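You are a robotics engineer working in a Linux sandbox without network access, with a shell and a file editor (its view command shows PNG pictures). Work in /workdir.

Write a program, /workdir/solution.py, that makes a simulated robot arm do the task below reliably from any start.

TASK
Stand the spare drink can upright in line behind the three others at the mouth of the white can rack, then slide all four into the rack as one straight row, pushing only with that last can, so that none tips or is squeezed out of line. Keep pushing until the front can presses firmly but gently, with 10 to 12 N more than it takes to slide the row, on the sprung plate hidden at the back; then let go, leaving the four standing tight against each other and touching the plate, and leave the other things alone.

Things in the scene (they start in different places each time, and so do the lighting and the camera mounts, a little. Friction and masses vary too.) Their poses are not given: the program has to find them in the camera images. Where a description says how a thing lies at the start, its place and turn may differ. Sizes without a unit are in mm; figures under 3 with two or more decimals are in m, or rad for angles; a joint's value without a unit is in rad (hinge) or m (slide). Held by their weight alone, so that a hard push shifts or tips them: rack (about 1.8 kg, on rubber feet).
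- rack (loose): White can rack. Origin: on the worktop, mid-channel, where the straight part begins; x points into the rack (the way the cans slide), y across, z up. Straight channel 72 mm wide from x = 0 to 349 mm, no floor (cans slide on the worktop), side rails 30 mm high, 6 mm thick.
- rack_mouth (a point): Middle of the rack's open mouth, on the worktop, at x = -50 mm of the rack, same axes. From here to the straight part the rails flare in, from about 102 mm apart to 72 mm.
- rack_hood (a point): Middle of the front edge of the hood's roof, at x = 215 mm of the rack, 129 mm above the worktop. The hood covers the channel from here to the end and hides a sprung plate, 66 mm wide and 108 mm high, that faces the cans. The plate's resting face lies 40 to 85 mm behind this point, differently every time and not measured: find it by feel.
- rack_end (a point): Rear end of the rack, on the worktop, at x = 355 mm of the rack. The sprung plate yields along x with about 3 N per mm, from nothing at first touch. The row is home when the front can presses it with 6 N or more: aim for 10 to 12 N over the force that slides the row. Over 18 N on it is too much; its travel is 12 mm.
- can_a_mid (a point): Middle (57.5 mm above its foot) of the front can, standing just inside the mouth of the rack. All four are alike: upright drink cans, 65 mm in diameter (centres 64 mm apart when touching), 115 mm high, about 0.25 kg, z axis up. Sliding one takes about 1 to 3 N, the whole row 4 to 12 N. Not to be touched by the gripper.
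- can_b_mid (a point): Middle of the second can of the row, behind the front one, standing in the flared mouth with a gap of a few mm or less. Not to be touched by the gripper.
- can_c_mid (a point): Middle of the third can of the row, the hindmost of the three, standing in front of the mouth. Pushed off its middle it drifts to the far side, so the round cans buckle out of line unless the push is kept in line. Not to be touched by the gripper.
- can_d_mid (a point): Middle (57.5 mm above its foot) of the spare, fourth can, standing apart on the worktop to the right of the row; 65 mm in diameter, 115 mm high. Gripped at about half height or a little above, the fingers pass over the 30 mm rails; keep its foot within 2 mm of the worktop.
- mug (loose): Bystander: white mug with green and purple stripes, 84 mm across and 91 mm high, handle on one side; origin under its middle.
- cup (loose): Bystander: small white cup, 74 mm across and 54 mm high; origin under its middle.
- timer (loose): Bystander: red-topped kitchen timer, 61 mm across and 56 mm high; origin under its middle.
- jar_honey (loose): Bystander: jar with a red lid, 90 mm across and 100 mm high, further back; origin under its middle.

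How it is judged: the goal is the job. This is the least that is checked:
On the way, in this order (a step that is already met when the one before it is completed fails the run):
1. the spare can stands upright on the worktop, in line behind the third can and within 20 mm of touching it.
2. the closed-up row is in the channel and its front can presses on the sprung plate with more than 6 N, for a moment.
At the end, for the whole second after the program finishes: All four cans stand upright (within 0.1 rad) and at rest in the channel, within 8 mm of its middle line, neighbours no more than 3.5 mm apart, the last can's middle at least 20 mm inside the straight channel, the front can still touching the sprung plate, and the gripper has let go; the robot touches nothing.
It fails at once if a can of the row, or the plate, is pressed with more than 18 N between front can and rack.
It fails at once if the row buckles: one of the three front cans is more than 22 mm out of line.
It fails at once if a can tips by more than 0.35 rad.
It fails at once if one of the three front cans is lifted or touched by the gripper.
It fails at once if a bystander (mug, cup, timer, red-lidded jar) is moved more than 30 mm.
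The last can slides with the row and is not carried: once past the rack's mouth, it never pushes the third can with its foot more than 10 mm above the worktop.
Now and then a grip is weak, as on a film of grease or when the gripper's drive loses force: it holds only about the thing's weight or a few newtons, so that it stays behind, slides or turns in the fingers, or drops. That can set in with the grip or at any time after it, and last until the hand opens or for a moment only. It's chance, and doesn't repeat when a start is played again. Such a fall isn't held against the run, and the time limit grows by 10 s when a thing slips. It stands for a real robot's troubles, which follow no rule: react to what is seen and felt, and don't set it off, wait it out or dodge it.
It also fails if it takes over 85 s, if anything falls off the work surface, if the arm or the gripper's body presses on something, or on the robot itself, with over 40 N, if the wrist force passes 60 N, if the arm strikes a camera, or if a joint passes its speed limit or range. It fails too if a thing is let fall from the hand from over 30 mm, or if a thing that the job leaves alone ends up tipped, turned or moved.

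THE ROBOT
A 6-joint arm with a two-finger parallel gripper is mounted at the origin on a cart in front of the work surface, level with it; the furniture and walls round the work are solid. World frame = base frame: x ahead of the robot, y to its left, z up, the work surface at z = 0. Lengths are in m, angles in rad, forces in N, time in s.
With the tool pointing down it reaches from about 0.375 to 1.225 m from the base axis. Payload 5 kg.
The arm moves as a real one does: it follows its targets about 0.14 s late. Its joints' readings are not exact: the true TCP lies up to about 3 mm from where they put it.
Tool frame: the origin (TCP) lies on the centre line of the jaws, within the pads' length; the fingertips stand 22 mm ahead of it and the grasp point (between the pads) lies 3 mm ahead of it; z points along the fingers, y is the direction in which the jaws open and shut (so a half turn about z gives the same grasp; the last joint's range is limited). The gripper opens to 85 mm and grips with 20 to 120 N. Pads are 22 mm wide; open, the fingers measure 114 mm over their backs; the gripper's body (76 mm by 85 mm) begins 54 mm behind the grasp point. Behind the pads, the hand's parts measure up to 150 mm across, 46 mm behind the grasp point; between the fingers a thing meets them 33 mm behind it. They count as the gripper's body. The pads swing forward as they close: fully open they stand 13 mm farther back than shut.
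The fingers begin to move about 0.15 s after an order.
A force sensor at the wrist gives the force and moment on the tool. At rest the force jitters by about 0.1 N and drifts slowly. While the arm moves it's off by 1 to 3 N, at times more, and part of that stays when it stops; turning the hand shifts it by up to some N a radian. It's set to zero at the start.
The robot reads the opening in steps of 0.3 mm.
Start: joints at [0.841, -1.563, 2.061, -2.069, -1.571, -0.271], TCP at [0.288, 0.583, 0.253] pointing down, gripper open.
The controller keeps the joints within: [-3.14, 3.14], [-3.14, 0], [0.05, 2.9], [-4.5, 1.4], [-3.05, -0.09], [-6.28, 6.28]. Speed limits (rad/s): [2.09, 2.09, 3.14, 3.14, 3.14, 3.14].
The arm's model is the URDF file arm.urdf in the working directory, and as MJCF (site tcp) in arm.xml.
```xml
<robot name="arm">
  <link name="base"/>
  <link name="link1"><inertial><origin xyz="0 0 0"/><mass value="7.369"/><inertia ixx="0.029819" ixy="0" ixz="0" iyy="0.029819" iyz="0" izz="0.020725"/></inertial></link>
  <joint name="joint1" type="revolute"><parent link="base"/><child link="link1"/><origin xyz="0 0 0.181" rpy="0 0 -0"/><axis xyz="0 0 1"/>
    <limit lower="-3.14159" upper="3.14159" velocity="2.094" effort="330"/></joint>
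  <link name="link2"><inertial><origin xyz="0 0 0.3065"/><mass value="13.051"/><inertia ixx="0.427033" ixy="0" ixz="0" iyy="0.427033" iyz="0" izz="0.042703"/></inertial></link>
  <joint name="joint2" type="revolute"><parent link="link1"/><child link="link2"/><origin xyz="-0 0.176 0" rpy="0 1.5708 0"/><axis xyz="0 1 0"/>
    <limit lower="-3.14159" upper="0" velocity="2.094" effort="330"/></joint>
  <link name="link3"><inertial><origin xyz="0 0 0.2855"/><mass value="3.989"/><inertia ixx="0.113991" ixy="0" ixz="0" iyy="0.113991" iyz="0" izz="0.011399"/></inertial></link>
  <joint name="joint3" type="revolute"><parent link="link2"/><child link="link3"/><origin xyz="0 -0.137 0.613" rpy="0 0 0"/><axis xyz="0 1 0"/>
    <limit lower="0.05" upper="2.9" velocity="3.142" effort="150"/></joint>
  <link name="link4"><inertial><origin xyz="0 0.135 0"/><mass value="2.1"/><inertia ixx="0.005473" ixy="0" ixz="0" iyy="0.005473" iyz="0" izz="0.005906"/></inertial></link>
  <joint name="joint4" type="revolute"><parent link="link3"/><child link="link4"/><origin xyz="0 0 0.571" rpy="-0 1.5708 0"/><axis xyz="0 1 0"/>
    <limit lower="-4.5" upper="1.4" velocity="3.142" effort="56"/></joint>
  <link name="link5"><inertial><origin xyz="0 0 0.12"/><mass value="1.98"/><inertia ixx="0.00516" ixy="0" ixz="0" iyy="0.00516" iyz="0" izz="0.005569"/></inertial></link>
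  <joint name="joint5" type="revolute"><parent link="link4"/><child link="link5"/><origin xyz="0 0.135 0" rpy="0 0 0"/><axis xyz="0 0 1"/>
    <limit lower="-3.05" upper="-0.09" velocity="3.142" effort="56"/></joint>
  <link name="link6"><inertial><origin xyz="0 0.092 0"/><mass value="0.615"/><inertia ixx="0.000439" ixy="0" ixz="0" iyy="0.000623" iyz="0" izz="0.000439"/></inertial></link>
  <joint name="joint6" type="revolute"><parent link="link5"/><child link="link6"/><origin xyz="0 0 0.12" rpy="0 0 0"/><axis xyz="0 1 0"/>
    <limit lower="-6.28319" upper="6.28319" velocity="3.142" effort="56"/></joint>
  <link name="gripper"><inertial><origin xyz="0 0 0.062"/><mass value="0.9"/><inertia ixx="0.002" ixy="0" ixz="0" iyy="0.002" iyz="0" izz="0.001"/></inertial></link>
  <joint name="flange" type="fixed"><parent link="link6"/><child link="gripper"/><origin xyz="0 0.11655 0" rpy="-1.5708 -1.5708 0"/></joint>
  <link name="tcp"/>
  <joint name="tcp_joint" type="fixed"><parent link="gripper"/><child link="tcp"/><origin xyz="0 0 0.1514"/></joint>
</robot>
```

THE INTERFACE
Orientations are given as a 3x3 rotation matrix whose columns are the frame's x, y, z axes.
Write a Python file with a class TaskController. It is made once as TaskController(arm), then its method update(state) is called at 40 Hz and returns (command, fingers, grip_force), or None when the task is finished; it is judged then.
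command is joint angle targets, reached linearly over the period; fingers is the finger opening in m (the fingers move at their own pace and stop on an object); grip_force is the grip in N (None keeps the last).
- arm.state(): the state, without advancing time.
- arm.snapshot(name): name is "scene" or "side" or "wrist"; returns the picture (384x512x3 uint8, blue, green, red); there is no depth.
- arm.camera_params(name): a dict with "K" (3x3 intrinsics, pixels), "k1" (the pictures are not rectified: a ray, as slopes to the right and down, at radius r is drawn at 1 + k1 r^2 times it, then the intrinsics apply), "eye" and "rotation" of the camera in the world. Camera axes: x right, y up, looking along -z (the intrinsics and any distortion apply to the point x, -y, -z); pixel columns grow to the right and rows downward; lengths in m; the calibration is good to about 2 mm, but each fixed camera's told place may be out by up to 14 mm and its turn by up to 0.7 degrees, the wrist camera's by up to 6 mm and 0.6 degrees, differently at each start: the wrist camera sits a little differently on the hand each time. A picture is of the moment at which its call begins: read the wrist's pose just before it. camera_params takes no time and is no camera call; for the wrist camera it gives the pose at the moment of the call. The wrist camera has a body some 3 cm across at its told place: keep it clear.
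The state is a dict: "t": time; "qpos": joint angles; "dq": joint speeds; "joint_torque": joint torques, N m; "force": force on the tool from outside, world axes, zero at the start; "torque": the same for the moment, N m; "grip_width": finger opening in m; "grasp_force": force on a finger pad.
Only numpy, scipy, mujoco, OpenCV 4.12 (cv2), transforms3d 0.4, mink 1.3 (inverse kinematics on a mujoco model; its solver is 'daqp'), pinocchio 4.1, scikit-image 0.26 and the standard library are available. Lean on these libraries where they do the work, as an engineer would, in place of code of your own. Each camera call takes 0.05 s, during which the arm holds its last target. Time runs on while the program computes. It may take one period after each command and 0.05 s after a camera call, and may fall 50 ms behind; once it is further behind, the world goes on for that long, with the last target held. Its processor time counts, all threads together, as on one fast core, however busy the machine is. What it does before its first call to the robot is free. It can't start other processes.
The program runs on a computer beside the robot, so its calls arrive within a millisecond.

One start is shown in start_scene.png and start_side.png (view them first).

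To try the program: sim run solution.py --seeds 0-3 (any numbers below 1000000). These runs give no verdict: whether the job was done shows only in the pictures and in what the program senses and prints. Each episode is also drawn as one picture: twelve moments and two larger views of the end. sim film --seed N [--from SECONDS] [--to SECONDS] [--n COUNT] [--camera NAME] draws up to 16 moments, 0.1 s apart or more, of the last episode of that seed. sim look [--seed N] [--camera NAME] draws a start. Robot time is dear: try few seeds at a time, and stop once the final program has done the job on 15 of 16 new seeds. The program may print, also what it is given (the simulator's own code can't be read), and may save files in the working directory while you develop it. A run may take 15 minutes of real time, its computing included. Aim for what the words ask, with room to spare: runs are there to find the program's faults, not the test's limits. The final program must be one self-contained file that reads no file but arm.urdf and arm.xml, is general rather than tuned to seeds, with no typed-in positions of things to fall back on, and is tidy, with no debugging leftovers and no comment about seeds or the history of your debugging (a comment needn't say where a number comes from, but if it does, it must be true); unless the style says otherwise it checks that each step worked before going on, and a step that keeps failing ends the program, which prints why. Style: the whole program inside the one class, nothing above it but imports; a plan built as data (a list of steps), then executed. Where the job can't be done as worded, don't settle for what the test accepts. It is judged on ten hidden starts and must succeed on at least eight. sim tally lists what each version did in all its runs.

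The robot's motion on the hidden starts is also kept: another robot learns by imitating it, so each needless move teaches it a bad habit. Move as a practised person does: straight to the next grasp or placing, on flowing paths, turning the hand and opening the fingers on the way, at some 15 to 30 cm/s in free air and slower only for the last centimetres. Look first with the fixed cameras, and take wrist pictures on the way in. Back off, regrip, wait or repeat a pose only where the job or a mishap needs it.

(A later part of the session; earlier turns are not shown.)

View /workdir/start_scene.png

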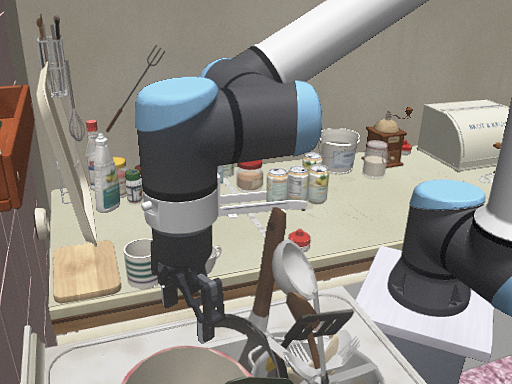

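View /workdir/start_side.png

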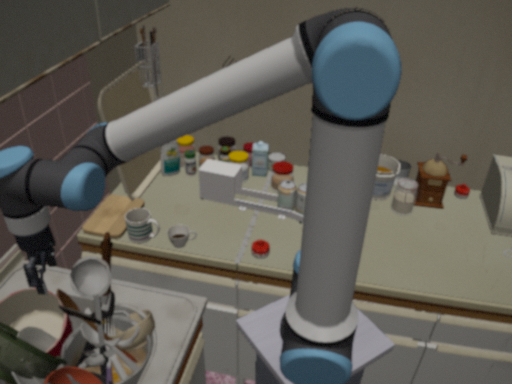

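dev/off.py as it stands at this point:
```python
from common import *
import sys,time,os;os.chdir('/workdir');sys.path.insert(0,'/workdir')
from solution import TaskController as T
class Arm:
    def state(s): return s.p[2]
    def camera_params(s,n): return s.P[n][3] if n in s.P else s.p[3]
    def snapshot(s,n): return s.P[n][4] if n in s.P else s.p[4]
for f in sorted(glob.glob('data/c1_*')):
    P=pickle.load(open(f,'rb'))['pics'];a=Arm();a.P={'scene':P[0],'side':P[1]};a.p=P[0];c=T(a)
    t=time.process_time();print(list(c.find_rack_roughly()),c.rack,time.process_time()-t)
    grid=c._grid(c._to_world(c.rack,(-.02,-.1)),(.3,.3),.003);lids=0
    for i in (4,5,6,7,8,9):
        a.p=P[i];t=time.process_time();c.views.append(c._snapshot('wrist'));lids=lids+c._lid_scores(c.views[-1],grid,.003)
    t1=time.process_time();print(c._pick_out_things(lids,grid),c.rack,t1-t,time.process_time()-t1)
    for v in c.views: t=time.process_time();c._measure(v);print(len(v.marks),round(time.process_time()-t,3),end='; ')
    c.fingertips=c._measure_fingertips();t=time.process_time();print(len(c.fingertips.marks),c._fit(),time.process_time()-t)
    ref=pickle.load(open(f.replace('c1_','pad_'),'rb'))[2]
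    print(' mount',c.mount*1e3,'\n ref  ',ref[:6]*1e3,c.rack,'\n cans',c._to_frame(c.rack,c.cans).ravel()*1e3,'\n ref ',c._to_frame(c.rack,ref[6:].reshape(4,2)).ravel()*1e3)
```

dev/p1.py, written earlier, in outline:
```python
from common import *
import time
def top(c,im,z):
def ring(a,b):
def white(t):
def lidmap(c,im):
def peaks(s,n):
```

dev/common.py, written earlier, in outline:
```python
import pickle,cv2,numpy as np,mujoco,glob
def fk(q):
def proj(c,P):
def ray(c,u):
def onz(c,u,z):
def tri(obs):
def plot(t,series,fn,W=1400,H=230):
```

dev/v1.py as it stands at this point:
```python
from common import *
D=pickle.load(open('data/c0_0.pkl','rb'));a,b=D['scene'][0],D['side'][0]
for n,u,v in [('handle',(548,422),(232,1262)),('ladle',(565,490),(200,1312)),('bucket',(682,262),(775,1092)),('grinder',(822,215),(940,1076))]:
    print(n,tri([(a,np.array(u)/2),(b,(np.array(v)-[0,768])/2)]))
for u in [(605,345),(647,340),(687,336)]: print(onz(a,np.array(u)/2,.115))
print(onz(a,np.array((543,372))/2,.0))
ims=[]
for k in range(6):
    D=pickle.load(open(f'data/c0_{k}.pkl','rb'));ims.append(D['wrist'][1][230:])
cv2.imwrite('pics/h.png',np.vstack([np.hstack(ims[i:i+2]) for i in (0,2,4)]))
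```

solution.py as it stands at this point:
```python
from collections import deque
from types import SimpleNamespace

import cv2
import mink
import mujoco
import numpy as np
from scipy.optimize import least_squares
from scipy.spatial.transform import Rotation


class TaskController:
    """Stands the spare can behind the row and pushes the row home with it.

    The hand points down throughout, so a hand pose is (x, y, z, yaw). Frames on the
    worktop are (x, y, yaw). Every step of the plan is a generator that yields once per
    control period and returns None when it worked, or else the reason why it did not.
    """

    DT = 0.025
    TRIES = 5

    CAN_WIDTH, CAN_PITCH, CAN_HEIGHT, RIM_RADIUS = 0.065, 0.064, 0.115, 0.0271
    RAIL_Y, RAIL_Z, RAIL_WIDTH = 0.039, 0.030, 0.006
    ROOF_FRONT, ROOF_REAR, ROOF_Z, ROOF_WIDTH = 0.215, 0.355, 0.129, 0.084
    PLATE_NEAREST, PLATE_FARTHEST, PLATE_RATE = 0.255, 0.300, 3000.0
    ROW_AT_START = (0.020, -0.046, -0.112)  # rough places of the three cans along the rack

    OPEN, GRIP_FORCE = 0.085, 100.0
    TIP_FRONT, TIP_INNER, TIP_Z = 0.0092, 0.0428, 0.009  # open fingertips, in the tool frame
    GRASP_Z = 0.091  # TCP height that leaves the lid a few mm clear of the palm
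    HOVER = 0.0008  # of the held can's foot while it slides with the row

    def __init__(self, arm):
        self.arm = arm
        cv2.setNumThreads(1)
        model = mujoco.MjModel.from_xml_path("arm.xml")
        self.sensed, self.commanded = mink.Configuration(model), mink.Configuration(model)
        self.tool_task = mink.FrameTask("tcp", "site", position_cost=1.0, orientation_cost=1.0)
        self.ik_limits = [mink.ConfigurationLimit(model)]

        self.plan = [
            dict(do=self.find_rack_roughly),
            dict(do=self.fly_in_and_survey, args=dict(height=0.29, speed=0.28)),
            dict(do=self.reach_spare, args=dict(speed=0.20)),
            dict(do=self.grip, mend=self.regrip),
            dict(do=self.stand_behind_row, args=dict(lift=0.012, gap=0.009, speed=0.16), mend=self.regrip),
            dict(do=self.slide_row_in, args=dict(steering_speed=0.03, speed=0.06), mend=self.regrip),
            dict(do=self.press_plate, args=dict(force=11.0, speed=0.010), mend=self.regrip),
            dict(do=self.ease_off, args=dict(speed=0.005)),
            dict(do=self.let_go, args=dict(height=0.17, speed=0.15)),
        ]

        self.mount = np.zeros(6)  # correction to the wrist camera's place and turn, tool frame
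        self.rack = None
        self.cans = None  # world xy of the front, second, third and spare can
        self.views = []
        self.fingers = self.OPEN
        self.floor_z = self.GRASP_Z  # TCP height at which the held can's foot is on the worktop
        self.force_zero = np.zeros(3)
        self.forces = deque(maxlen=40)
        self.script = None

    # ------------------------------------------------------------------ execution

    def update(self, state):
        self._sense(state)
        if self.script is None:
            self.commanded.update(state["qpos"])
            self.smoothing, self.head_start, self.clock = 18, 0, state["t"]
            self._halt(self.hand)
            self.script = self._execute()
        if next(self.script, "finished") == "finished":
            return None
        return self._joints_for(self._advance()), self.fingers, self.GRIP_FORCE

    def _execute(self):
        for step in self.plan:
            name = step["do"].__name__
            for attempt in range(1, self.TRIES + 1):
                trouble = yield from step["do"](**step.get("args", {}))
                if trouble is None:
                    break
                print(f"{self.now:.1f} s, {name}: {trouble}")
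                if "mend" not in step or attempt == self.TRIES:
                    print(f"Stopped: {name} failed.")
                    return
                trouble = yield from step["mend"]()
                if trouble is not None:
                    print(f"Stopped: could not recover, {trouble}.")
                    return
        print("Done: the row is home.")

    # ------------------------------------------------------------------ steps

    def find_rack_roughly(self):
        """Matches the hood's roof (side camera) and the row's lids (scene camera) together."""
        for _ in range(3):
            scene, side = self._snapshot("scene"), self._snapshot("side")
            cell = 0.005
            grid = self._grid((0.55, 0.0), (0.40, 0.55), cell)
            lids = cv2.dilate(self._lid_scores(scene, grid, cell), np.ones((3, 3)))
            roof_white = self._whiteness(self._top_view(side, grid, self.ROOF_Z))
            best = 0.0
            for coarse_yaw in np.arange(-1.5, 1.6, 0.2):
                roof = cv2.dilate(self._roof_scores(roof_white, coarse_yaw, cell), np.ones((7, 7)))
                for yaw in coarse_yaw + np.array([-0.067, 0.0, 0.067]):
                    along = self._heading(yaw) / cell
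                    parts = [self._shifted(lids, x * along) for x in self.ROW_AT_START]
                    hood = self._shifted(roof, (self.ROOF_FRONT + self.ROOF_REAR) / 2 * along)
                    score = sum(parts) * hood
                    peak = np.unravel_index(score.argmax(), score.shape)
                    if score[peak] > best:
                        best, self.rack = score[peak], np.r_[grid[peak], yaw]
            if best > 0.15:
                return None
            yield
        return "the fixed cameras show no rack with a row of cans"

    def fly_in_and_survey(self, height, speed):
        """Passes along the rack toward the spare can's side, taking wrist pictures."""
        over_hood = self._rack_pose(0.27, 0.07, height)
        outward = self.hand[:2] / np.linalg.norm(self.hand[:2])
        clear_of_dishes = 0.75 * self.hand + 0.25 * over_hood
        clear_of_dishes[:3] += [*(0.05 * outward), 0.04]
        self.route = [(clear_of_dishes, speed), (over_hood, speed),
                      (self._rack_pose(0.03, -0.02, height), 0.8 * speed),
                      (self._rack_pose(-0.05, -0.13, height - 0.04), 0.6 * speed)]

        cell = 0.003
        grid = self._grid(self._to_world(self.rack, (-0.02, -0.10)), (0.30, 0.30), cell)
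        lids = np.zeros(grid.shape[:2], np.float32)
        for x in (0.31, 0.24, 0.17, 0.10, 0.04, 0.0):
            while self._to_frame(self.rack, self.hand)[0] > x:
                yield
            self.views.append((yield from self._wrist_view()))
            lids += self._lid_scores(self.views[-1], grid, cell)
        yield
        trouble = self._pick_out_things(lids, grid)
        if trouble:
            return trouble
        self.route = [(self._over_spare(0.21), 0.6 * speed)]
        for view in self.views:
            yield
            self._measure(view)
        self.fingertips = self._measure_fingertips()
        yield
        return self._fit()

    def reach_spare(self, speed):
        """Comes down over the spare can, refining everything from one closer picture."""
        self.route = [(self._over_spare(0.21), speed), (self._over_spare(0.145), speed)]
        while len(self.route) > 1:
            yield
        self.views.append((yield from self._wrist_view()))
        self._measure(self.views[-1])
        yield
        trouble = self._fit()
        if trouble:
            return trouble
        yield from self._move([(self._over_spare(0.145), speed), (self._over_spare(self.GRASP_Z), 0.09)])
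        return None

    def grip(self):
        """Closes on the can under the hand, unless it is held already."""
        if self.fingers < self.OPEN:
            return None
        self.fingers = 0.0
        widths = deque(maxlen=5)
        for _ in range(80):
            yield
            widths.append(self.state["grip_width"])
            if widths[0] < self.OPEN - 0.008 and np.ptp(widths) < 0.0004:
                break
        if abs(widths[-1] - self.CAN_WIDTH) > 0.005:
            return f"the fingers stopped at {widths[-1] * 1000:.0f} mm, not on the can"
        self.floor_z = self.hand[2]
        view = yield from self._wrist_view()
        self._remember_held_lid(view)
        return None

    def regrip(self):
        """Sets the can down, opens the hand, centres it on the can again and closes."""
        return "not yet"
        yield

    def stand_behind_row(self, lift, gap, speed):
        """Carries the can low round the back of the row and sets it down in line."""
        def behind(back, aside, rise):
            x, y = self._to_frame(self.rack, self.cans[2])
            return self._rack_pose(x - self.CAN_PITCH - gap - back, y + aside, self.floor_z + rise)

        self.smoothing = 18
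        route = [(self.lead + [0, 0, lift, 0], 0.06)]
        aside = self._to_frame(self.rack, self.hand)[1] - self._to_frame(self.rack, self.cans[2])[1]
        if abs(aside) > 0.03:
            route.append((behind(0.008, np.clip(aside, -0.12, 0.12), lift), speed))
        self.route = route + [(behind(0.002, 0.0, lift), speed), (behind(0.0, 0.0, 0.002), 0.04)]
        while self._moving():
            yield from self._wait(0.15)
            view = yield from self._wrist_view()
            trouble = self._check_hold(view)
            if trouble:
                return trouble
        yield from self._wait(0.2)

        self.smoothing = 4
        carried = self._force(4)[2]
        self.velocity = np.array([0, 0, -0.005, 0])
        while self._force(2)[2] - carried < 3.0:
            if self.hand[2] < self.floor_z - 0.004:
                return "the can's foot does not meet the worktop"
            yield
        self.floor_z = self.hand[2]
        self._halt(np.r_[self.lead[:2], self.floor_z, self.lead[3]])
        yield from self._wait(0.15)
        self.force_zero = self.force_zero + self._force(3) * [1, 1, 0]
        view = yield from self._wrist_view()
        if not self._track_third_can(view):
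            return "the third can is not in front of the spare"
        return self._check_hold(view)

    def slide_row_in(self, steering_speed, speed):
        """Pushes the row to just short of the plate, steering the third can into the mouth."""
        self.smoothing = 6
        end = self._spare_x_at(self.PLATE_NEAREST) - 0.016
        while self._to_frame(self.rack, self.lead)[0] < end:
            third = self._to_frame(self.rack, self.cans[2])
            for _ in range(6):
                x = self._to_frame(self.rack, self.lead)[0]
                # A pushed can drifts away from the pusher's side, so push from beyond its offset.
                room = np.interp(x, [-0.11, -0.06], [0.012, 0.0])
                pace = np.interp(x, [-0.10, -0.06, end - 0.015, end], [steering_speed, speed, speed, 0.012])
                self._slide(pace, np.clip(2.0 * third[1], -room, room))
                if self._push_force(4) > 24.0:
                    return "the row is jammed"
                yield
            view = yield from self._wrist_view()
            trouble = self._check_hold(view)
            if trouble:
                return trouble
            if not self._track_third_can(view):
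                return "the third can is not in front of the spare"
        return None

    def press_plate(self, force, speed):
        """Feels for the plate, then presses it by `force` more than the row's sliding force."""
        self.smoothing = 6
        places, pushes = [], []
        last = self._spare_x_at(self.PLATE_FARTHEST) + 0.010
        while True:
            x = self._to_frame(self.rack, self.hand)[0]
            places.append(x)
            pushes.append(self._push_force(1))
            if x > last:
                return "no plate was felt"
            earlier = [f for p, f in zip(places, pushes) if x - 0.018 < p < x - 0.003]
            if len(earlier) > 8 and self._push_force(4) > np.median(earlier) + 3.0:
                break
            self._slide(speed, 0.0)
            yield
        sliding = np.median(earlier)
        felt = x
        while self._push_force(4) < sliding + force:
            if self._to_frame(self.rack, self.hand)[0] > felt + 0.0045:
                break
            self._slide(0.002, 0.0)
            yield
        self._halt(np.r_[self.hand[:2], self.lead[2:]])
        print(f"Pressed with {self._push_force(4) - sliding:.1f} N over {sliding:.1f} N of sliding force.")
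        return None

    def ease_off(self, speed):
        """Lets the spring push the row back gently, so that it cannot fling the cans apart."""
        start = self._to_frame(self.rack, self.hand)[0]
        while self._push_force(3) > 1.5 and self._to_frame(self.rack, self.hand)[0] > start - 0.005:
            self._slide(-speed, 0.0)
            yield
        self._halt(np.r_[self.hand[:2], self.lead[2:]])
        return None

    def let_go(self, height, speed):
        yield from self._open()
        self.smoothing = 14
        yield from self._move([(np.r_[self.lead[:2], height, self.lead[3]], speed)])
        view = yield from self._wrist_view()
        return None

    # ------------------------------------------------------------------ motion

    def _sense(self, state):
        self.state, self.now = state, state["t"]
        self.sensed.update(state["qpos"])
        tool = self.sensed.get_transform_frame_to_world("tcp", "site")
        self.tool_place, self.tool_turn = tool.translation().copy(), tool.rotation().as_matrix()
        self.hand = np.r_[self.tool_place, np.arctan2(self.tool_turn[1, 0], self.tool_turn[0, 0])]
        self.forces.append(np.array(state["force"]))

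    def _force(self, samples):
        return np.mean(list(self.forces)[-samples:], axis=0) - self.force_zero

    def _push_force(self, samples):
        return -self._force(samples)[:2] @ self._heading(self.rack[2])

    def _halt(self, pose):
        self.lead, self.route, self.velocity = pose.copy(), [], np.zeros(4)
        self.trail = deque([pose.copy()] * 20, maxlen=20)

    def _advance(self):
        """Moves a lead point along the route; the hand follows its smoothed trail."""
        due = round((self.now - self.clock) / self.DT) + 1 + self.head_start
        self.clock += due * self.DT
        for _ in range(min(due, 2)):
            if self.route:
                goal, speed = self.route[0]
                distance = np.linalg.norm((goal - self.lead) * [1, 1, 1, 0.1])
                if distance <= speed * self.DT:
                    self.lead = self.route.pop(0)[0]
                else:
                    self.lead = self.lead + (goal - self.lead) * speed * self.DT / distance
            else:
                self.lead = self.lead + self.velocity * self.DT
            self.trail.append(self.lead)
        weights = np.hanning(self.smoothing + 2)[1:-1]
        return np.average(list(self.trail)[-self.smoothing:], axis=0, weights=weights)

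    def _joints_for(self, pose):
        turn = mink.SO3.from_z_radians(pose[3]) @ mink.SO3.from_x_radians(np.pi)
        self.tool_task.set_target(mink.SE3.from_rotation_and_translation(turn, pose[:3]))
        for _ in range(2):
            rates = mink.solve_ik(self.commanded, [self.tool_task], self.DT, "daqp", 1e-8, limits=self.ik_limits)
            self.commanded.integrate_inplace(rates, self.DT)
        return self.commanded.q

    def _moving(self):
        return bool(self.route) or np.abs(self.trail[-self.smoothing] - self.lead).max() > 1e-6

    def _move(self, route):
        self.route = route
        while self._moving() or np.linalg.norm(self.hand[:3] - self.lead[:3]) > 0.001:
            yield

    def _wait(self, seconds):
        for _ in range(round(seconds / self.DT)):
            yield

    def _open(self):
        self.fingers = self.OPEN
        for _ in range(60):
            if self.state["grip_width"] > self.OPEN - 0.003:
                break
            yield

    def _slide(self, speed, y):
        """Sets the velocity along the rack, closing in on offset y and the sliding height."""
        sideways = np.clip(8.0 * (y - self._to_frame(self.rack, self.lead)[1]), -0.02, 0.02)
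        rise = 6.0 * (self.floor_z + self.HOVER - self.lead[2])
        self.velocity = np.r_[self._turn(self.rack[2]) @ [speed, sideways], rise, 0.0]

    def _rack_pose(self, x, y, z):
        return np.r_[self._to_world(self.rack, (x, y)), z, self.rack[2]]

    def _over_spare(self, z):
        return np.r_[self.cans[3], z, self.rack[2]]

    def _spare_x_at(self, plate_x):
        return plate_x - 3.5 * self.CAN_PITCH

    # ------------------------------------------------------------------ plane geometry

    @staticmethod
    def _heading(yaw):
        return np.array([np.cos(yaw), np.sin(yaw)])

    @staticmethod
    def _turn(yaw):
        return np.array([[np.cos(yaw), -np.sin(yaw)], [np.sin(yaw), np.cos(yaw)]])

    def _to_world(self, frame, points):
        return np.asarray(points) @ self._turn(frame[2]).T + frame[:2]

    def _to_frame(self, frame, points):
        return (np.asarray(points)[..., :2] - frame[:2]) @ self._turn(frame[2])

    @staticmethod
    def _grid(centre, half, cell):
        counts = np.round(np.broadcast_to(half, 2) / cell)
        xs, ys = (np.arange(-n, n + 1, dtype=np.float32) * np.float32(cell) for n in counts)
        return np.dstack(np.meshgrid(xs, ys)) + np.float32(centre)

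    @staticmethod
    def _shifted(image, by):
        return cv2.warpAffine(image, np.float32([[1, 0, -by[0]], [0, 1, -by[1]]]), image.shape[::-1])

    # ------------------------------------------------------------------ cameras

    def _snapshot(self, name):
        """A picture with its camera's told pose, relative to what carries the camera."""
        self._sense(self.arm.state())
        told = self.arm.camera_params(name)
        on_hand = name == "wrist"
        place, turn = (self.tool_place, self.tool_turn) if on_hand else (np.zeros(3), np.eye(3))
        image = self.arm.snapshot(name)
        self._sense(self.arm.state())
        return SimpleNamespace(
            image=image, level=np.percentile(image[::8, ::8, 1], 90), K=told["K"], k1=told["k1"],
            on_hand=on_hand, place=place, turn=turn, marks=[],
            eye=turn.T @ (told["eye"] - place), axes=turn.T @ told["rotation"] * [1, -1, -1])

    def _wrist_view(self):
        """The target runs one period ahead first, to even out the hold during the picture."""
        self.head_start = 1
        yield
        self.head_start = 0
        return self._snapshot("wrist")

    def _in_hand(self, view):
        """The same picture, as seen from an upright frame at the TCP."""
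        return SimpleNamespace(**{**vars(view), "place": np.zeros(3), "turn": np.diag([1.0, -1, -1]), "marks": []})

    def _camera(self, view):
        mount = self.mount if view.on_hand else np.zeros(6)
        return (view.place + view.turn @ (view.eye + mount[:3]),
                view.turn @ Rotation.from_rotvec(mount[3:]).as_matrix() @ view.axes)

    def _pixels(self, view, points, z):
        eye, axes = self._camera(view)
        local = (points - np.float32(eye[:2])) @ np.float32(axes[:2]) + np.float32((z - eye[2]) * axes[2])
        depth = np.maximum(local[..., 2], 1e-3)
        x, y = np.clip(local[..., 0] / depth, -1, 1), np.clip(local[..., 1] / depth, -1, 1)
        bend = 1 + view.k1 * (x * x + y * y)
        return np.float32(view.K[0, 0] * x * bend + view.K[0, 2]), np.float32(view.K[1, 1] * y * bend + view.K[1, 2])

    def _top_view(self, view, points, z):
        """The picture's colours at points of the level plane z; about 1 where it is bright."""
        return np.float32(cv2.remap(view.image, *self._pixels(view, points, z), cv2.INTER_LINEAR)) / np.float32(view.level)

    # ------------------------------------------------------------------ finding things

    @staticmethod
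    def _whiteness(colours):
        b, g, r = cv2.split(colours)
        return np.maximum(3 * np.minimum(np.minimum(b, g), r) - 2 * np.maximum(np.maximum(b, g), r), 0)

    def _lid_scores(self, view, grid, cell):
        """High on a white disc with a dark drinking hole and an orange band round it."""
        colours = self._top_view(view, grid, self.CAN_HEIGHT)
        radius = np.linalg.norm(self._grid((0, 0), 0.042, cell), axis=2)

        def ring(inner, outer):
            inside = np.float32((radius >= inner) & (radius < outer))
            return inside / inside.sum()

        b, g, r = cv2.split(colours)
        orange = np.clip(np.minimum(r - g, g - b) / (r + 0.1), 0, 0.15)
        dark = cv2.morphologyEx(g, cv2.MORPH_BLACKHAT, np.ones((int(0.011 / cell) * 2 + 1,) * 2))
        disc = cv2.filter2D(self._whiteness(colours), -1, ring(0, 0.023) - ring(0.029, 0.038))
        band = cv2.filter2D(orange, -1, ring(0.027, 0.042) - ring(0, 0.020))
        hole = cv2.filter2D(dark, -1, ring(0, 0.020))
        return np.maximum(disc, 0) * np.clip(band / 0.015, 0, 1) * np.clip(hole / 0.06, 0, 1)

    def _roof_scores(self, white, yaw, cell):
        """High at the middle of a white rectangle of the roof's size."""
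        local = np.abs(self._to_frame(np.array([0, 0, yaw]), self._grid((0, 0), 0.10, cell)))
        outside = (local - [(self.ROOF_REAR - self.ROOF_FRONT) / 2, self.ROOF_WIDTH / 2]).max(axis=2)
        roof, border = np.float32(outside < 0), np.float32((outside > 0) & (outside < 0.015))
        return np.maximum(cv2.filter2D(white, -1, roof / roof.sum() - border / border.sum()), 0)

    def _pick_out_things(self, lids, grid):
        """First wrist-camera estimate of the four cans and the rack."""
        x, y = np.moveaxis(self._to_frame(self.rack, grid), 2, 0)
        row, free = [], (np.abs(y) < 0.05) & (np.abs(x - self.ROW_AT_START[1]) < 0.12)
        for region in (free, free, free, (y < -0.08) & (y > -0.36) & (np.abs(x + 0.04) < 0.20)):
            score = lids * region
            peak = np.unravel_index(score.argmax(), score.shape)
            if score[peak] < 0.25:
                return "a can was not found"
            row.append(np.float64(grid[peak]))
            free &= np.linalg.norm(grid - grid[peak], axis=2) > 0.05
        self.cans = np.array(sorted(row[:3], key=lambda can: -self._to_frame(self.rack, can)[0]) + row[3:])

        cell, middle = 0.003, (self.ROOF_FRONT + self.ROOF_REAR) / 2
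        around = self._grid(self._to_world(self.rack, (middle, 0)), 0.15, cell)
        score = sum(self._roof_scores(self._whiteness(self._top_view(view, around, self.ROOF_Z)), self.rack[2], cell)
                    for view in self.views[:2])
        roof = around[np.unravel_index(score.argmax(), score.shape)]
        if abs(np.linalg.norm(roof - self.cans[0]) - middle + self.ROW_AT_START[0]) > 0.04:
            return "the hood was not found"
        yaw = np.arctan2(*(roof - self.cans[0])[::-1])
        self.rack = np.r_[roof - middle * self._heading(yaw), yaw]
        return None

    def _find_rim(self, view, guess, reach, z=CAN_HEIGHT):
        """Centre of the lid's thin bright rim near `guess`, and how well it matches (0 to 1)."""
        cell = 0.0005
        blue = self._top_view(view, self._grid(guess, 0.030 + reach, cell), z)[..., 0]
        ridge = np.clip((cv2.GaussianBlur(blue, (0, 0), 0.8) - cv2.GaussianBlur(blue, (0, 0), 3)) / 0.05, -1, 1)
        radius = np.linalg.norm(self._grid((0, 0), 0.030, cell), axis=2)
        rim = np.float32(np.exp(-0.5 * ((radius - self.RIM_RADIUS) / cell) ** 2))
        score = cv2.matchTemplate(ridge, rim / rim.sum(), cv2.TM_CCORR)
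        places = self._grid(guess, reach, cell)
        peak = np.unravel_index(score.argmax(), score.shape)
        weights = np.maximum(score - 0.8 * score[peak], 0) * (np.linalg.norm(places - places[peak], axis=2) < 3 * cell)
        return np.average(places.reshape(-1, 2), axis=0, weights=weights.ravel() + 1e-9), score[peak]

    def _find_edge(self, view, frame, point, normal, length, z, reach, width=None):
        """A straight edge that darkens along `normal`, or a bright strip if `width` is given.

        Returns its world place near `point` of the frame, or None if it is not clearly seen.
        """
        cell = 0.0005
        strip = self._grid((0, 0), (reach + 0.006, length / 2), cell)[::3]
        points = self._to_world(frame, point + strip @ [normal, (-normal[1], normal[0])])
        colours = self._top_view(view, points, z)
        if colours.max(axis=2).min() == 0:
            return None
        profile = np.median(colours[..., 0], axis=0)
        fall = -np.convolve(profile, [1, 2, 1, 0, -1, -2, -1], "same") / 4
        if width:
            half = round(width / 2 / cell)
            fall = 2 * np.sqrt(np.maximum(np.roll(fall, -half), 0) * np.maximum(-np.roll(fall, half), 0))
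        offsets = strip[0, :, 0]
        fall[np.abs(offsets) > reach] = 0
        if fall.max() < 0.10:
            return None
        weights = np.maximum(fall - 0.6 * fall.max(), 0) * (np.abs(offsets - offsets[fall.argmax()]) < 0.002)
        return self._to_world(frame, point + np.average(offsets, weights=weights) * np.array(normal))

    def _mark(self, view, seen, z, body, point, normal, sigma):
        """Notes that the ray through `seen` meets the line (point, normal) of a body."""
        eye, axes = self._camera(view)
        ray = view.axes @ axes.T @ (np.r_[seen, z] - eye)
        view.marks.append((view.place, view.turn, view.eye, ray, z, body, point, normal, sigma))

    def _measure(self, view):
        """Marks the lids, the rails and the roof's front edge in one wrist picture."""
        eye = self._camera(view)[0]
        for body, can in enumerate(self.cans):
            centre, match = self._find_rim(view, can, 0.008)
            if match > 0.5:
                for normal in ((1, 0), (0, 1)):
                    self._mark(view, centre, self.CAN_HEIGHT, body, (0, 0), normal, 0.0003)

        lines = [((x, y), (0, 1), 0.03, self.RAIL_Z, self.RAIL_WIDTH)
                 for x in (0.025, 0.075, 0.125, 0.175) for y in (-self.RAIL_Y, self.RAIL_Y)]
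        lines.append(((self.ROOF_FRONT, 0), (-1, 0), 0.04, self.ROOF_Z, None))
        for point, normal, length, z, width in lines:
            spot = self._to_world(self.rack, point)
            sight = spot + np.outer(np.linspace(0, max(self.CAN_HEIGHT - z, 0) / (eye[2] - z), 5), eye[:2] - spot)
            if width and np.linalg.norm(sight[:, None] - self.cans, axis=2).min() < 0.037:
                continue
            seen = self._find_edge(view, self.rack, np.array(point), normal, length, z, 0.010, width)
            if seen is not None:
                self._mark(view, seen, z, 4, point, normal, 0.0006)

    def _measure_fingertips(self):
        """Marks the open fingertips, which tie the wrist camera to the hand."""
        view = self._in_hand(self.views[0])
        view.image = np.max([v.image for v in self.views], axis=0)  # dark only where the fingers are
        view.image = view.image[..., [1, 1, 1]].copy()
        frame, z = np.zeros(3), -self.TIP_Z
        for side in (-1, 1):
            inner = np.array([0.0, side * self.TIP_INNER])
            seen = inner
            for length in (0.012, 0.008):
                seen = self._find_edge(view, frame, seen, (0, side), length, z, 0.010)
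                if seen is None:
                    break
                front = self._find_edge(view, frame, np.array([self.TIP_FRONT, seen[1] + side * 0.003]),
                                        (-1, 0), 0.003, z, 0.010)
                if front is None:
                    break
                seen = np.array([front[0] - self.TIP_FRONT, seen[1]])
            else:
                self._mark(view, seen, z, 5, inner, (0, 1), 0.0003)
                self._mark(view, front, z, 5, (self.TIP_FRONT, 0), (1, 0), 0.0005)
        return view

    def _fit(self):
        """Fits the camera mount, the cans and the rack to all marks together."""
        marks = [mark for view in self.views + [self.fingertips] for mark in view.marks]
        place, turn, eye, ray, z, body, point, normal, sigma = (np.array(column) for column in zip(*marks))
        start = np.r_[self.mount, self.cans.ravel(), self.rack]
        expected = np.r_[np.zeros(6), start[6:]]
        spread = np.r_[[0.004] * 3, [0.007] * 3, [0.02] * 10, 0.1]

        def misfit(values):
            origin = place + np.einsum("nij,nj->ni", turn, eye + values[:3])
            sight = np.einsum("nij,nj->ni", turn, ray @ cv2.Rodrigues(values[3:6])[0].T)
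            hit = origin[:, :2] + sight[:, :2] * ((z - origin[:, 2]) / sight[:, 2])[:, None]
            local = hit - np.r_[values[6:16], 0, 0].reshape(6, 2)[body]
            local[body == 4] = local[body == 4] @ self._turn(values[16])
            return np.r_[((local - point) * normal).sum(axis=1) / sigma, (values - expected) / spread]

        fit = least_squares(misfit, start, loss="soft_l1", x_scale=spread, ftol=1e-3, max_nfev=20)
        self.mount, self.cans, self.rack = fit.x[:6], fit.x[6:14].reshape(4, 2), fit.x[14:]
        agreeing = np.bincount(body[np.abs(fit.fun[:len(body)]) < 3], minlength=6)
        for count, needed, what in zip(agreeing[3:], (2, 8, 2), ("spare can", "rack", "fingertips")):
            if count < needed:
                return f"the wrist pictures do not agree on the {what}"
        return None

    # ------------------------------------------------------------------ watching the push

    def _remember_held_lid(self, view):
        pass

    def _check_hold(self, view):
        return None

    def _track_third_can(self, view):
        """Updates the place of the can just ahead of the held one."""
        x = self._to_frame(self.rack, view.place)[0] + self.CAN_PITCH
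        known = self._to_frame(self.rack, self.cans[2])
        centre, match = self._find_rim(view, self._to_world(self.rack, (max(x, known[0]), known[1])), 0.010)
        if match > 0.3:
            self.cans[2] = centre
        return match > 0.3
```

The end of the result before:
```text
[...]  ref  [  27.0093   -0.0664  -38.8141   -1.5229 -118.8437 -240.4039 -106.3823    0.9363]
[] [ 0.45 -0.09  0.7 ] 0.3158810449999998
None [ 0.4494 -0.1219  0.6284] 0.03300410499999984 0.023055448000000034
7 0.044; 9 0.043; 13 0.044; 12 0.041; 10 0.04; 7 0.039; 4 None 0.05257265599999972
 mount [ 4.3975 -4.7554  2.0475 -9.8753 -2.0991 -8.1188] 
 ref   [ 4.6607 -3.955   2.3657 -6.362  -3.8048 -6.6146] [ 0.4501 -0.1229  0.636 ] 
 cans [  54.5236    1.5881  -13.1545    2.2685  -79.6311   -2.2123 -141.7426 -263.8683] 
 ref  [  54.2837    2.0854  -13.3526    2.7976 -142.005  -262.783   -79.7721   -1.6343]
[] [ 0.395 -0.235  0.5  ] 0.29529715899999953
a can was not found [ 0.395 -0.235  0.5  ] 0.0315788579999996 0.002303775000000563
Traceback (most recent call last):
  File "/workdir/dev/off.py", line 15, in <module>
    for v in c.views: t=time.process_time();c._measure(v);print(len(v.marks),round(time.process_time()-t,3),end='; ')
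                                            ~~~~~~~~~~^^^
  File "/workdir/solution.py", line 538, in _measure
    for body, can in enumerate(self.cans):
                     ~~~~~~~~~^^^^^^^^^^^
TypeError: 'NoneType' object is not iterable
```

```bash
cd /workdir; sed -i 's/ROW_AT_START = (0.020, -0.046, -0.112)/ROW_AT_START = (0.040, -0.027, -0.094)/' solution.py; python dev/off.py 2>&1 | tail -12; cat > dev/v5.py <<'E'
from p1 import *
P=pickle.load(open('data/c1_3967.pkl','rb'))['pics']
s=sum(lidmap(p[3],p[4])[0] for p in P[4:10]);print([(round(X[i],3),round(Y[i],3),round(v,2)) for i,v in peaks(s,7)])
cv2.imwrite('pics/h.png',np.vstack([np.hstack([p[4] for p in P[i:i+3]]) for i in (4,7)]))
E
python dev/v5.py
```

View /workdir/pics/h.png

```text
 cans [  52.0203    1.6301  -15.6385    2.3684  -82.1232   -2.1042 -144.3157 -263.8529] 
 ref  [  51.6553    2.1189  -15.9808    2.8519 -144.7147 -262.6892  -82.4016   -1.5596]
[] [ 0.38  -0.245  0.5  ] 0.3205176339999998
a can was not found [ 0.38  -0.245  0.5  ] 0.03399494299999972 0.0027062950000003028
Traceback (most recent call last):
  File "/workdir/dev/off.py", line 15, in <module>
    for v in c.views: t=time.process_time();c._measure(v);print(len(v.marks),round(time.process_time()-t,3),end='; ')
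                                            ~~~~~~~~~~^^^
  File "/workdir/solution.py", line 538, in _measure
    for body, can in enumerate(self.cans):
                     ~~~~~~~~~^^^^^^^^^^^
TypeError: 'NoneType' object is not iterable
[(np.float64(0.562), np.float64(-0.361), np.float32(1.5)), (np.float64(0.427), np.float64(-0.283), np.float32(1.27)), (np.float64(0.376), np.float64(-0.322), np.float32(1.03)), (np.float64(0.322), np.float64(-0.361), np.float32(0.81)), (np.float64(0.433), np.float64(-0.577), np.float32(0.65)), (np.float64(0.604), np.float64(-0.196), np.float32(0.63)), (np.float64(0.577), np.float64(-0.241), np.float32(0.62))]
```

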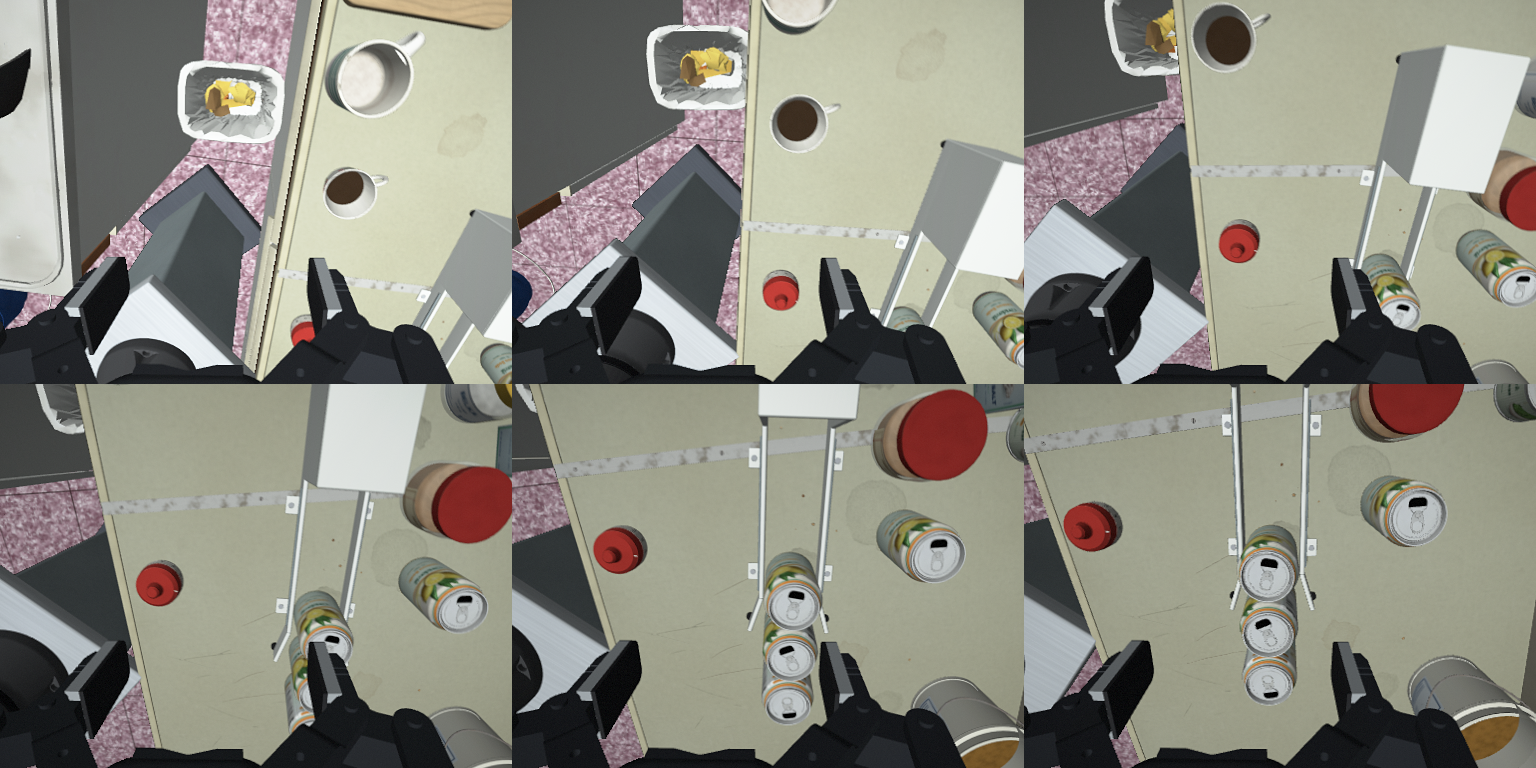

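```bash
cd /workdir; cat > dev/ed.py <<'E'
import re
def sub(name,new,path='/workdir/solution.py'):
    s=open(path).read()
    m=re.search(r'^    def %s\(.*?(?=^    def |^    @|^    # ---|\Z)'%name,s,re.S|re.M);assert m,name
    open(path,'w').write(s[:m.start()]+(new.strip('\n')+'\n\n' if new.strip() else '')+s[m.end():])
def rep(a,b,path='/workdir/solution.py'):
    s=open(path).read();assert s.count(a)==1,(s.count(a),a);open(path,'w').write(s.replace(a,b))
E
cat > dev/e1.py <<'E'
from ed import *
sub('find_rack_roughly','''
    def find_rack_roughly(self):
        """Matches the row's lids (scene camera) and the hood's roof (side camera) together."""
        cell = 0.005
        grid = self._grid((0.55, 0.0), (0.40, 0.55), cell)
        lids = self._lid_scores(self._snapshot("scene"), grid, cell)
        white = self._whiteness(self._top_view(self._snapshot("side"), grid, self.ROOF_Z))
        best = 0.0
        for yaw in np.arange(-1.5, 1.6, 0.25):
            # At their slant the two cameras can disagree by several centimetres.
            roofs = cv2.dilate(self._roof_scores(white, yaw, cell), np.ones((29, 29)))
            roofs = self._shifted(roofs, self.ROOF_MIDDLE * self._heading(yaw) / cell)
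            score, rack = self._best_row(lids, grid, cell, yaw + np.array([-0.083, 0, 0.083]), roofs)
            if score > best:
                best, self.rack = score, rack
        yield
        return None if best > 0.15 else "the fixed cameras show no rack with a row of cans"
''')
sub('fly_in_and_survey','''
    def fly_in_and_survey(self, height, speed):
        """Passes along the rack toward the spare can's side, taking wrist pictures."""
        def survey_route():
            return [(self._rack_pose(-0.02, -0.01, height), 0.8 * speed),
                    (self._rack_pose(-0.07, -0.15, height - 0.03), 0.6 * speed)]

        over_hood = self._rack_pose(0.27, 0.04, height)
        clear_of_dishes = 0.75 * self.hand + 0.25 * over_hood
        clear_of_dishes[:3] += [*(0.05 * self.hand[:2] / np.linalg.norm(self.hand[:2])), 0.04]
        self.route = [(clear_of_dishes, speed), (over_hood, speed)] + survey_route()

        cell = 0.003
        grid = self._grid(self._to_world(self.rack, (-0.02, -0.10)), 0.33, cell)
        roof_grid = self._grid(self._to_world(self.rack, (self.ROOF_MIDDLE, 0)), 0.20, cell)
        lids, roofs = 0, 0
        for x in (0.34, 0.27, 0.20):
            view = yield from self._survey_picture(x)
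            white = self._whiteness(self._top_view(view, roof_grid, self.ROOF_Z))
            roofs = roofs + self._roof_scores(white, self.rack[2], cell)
        if roofs.max() < 0.3:
            return "the wrist camera does not see the hood"
        roof = roof_grid[self._peak(roofs)]
        self.rack[:2] = roof - self.ROOF_MIDDLE * self._heading(self.rack[2])
        self.route = survey_route()

        for x in (0.11, 0.04, 0.0, -0.03):
            lids = lids + self._lid_scores((yield from self._survey_picture(x)), grid, cell)
        yield
        trouble = self._pick_out_cans(lids, grid, cell)
        if trouble:
            return trouble
        yaw = np.arctan2(*(roof - self.cans[0])[::-1])
        self.rack = np.r_[roof - self.ROOF_MIDDLE * self._heading(yaw), yaw]
        self.route = [(self._over_spare(0.21), 0.5 * speed)]
        for view in self.views:
            yield
            self._measure(view)
        yield
        self.fingertips = self._measure_fingertips()
        yield
        return self._fit()
''')
sub('_pick_out_things','''
    def _best_row(self, lids, grid, cell, yaws, weight=1.0):
        """The score and the rack frame that best explain three lids in a row."""
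        lids = cv2.dilate(lids, np.ones((3, 3)))
        found = []
        for yaw in yaws:
            parts = [self._shifted(lids, x * self._heading(yaw) / cell) for x in self.ROW_AT_START]
            score = 3 * np.cbrt(parts[0] * parts[1] * parts[2]) * weight
            found.append((score.max(), np.r_[grid[self._peak(score)], yaw]))
        return max(found, key=lambda item: item[0])

    def _pick_out_cans(self, lids, grid, cell):
        """First wrist-camera estimate of the row and of the spare can to its right."""
        near = np.linalg.norm(grid - self.rack[:2], axis=2) < 0.09
        row = self._best_row(lids, grid, cell, self.rack[2] + np.arange(-0.24, 0.25, 0.08), near)[1]
        x, y = np.moveaxis(self._to_frame(row, grid), 2, 0)
        regions = [np.hypot(x - place, y) < 0.02 for place in self.ROW_AT_START]
        regions.append((y < -0.08) & (y > -0.34) & (np.abs(x + 0.04) < 0.20))
        peaks = [self._peak(lids * region) for region in regions]
        if min(lids[peak] for peak in peaks) < 0.25:
            return "the wrist camera does not see all four cans"
        self.cans = np.float64([grid[peak] for peak in peaks])
        return None
''')
rep('''    def _in_hand(self, view):''','''    def _survey_picture(self, x):
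        """Takes and keeps a wrist picture as the hand passes x along the rack."""
        while self._to_frame(self.rack, self.hand)[0] > x and self._moving():
            yield
        self.views.append((yield from self._wrist_view()))
        return self.views[-1]

    def _in_hand(self, view):''')
rep('''    @staticmethod
    def _shifted(''','''    @staticmethod
    def _peak(score):
        return np.unravel_index(score.argmax(), score.shape)

    @staticmethod
    def _shifted(''')
rep('''        peak = np.unravel_index(score.argmax(), score.shape)
        weights''','''        peak = self._peak(score)
        weights''')
rep('ROOF_FRONT, ROOF_REAR, ROOF_Z, ROOF_WIDTH = 0.215, 0.355,','ROOF_FRONT, ROOF_MIDDLE, ROOF_Z, ROOF_WIDTH = 0.215, 0.285,')
rep('(self.ROOF_REAR - self.ROOF_FRONT) / 2','self.ROOF_MIDDLE - self.ROOF_FRONT')
sub('_grid','''
    def _grid(centre, half, cell):
        columns, rows = np.round(np.broadcast_to(half, 2) / cell).astype(int)
        grid = np.empty((2 * rows + 1, 2 * columns + 1, 2), np.float32)
        grid[..., 0] = centre[0] + cell * np.arange(-columns, columns + 1)
        grid[..., 1] = centre[1] + cell * np.arange(-rows, rows + 1)[:, None]
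        return grid
''')
sub('_pixels','''
    def _pixels(self, view, points, z):
        eye, axes = self._camera(view)
        to_camera = np.c_[axes[:2].T, axes.T @ (np.array([0, 0, z]) - eye)]
        x, y, depth = cv2.split(cv2.transform(np.float32(points), to_camera))
        depth = np.maximum(depth, 1e-3)
        x, y = np.clip(x / depth, -1, 1), np.clip(y / depth, -1, 1)
        bend = 1 + float(view.k1) * (x * x + y * y)
        K = np.float32(view.K)
        return K[0, 0] * x * bend + K[0, 2], K[1, 1] * y * bend + K[1, 2]
''')
rep('Rotation.from_rotvec(mount[3:]).as_matrix()','cv2.Rodrigues(mount[3:])[0]')
rep('from scipy.spatial.transform import Rotation\n','')
E
cd dev; python e1.py; cd ..; cat > dev/off.py <<'E'
from common import *
import sys,time,os;os.chdir('/workdir');sys.path.insert(0,'/workdir')
from solution import TaskController as T
class Arm:
    def state(s): return s.p[2]
    def camera_params(s,n): return s.P[n][3] if n in s.P else s.p[3]
    def snapshot(s,n): return s.P[n][4] if n in s.P else s.p[4]
for k in range(6):
    D=pickle.load(open(f'data/c0_{k}.pkl','rb'));a=Arm();a.P={n:(0,0,0,*D[n]) for n in('scene','side')};a.p=(0,0,D['st']);c=T(a)
    t=time.process_time();print(list(c.find_rack_roughly()),c.rack,time.process_time()-t)
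for f in sorted(glob.glob('data/c1_*')):
    P=pickle.load(open(f,'rb'))['pics'];a=Arm();a.P={'scene':P[0],'side':P[1]};a.p=P[0];c=T(a);list(c.find_rack_roughly());print(c.rack)
    it=iter((4,5,6,7,8,9,12))
    def sp(x):
        a.p=P[next(it)];yield;c.views.append(c._snapshot('wrist'));return c.views[-1]
    c._survey_picture=sp;g=c.fly_in_and_survey(.29,.3);ts=[]
    try:
        while 1: t=time.process_time();next(g);ts.append(round((time.process_time()-t)*1e3))
    except StopIteration as e: print(e.value,ts,time.process_time()-t)
    ref=pickle.load(open(f.replace('c1_','pad_'),'rb'))[2]
    print(' mount',c.mount*1e3,'\n ref  ',ref[:6]*1e3,c.rack,'\n cans',c._to_frame(c.rack,c.cans).ravel()*1e3,'\n ref ',c._to_frame(c.rack,ref[6:].reshape(4,2)).ravel()*1e3)
E
OMP_NUM_THREADS=1 OPENBLAS_NUM_THREADS=1 python dev/off.py
```

```text
[None] [ 0.375 -0.24   0.583] 0.30611892900000004
[None] [ 0.47  -0.19   0.917] 0.30132362199999996
[None] [ 0.445 -0.145  0.75 ] 0.30386277000000006
[None] [ 0.44  -0.105  0.583] 0.3115210690000001
[None] [ 0.47  -0.235  0.667] 0.28151284799999976
[None] [ 0.465 -0.21   0.75 ] 0.25684001499999987
[ 0.47  -0.19   0.917]
None [0, 10, 11, 10, 169, 63, 45, 43, 15, 57, 59, 47, 41, 43, 44, 38, 158] 0.04346995499999995
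 mount [ 3.0916  2.0253  2.0531 -2.6088 -3.8676 -7.7325] 
 ref   [ 3.5369  1.8016  2.2818 -4.3698 -3.5633 -5.4622] [ 0.4828 -0.2177  0.9366] 
 cans [  27.3889   -0.318   -39.1177   -2.1237 -106.8006    2.0087  -95.2713 -143.5941] 
 ref  [  27.9934   -0.6568  -38.524    -2.3899  -95.0805 -143.6296 -105.9466    1.7836]
[ 0.445 -0.145  0.75 ]
None [0, 10, 11, 12, 57, 36, 37, 36, 14, 45, 46, 46, 45, 45, 42, 40, 167] 0.05459158499999983
 mount [  0.8329  -2.3546   2.8501  -3.4157  -3.6647 -10.1286] 
 ref   [ 0.7251 -2.5357  3.0241 -4.7012 -2.7349 -8.3282] [ 0.4485 -0.1412  0.8185] 
 cans [  27.3117   -0.3967  -38.5002   -1.8535 -106.3063    0.6214 -118.2573 -241.0083] 
 ref  [  27.6931   -0.5821  -38.1311   -1.998  -118.308  -240.8297 -105.6978    0.5028]
[ 0.44  -0.105  0.583]
None [1, 13, 13, 13, 43, 39, 36, 35, 13, 39, 41, 43, 40, 40, 38, 38, 79] 0.06433793600000026
 mount [ 4.2311 -4.2726  2.5902 -6.2966 -5.6267 -8.1397] 
 ref   [ 4.6607 -3.955   2.3657 -6.362  -3.8048 -6.6146] [ 0.4505 -0.1218  0.638 ] 
 cans [  52.1916    1.3992  -15.4209    2.1909  -81.9504   -2.0974 -144.2797 -263.3718] 
 ref  [  53.3382    1.2831  -14.2966    2.1256 -143.4605 -263.2065  -80.7245   -2.1783]
[ 0.375 -0.24   0.583]
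None [0, 11, 11, 11, 38, 38, 37, 39, 13, 39, 43, 42, 44, 40, 39, 40, 141] 0.05242293500000006
 mount [  5.8601  -2.0727   1.0303   7.4437  -8.8048 -14.573 ] 
 ref   [  5.2274  -2.2323   1.2701   5.5201  -4.2212 -11.8044] [ 0.407  -0.2965  0.6601] 
 cans [  28.5523    0.9209  -39.4283    0.7784 -106.7184    0.8196   89.9671 -143.7846] 
 ref  [  90.3822 -143.7615   29.6542    0.7881  -37.6148    0.9585 -103.8383    1.2661]
```

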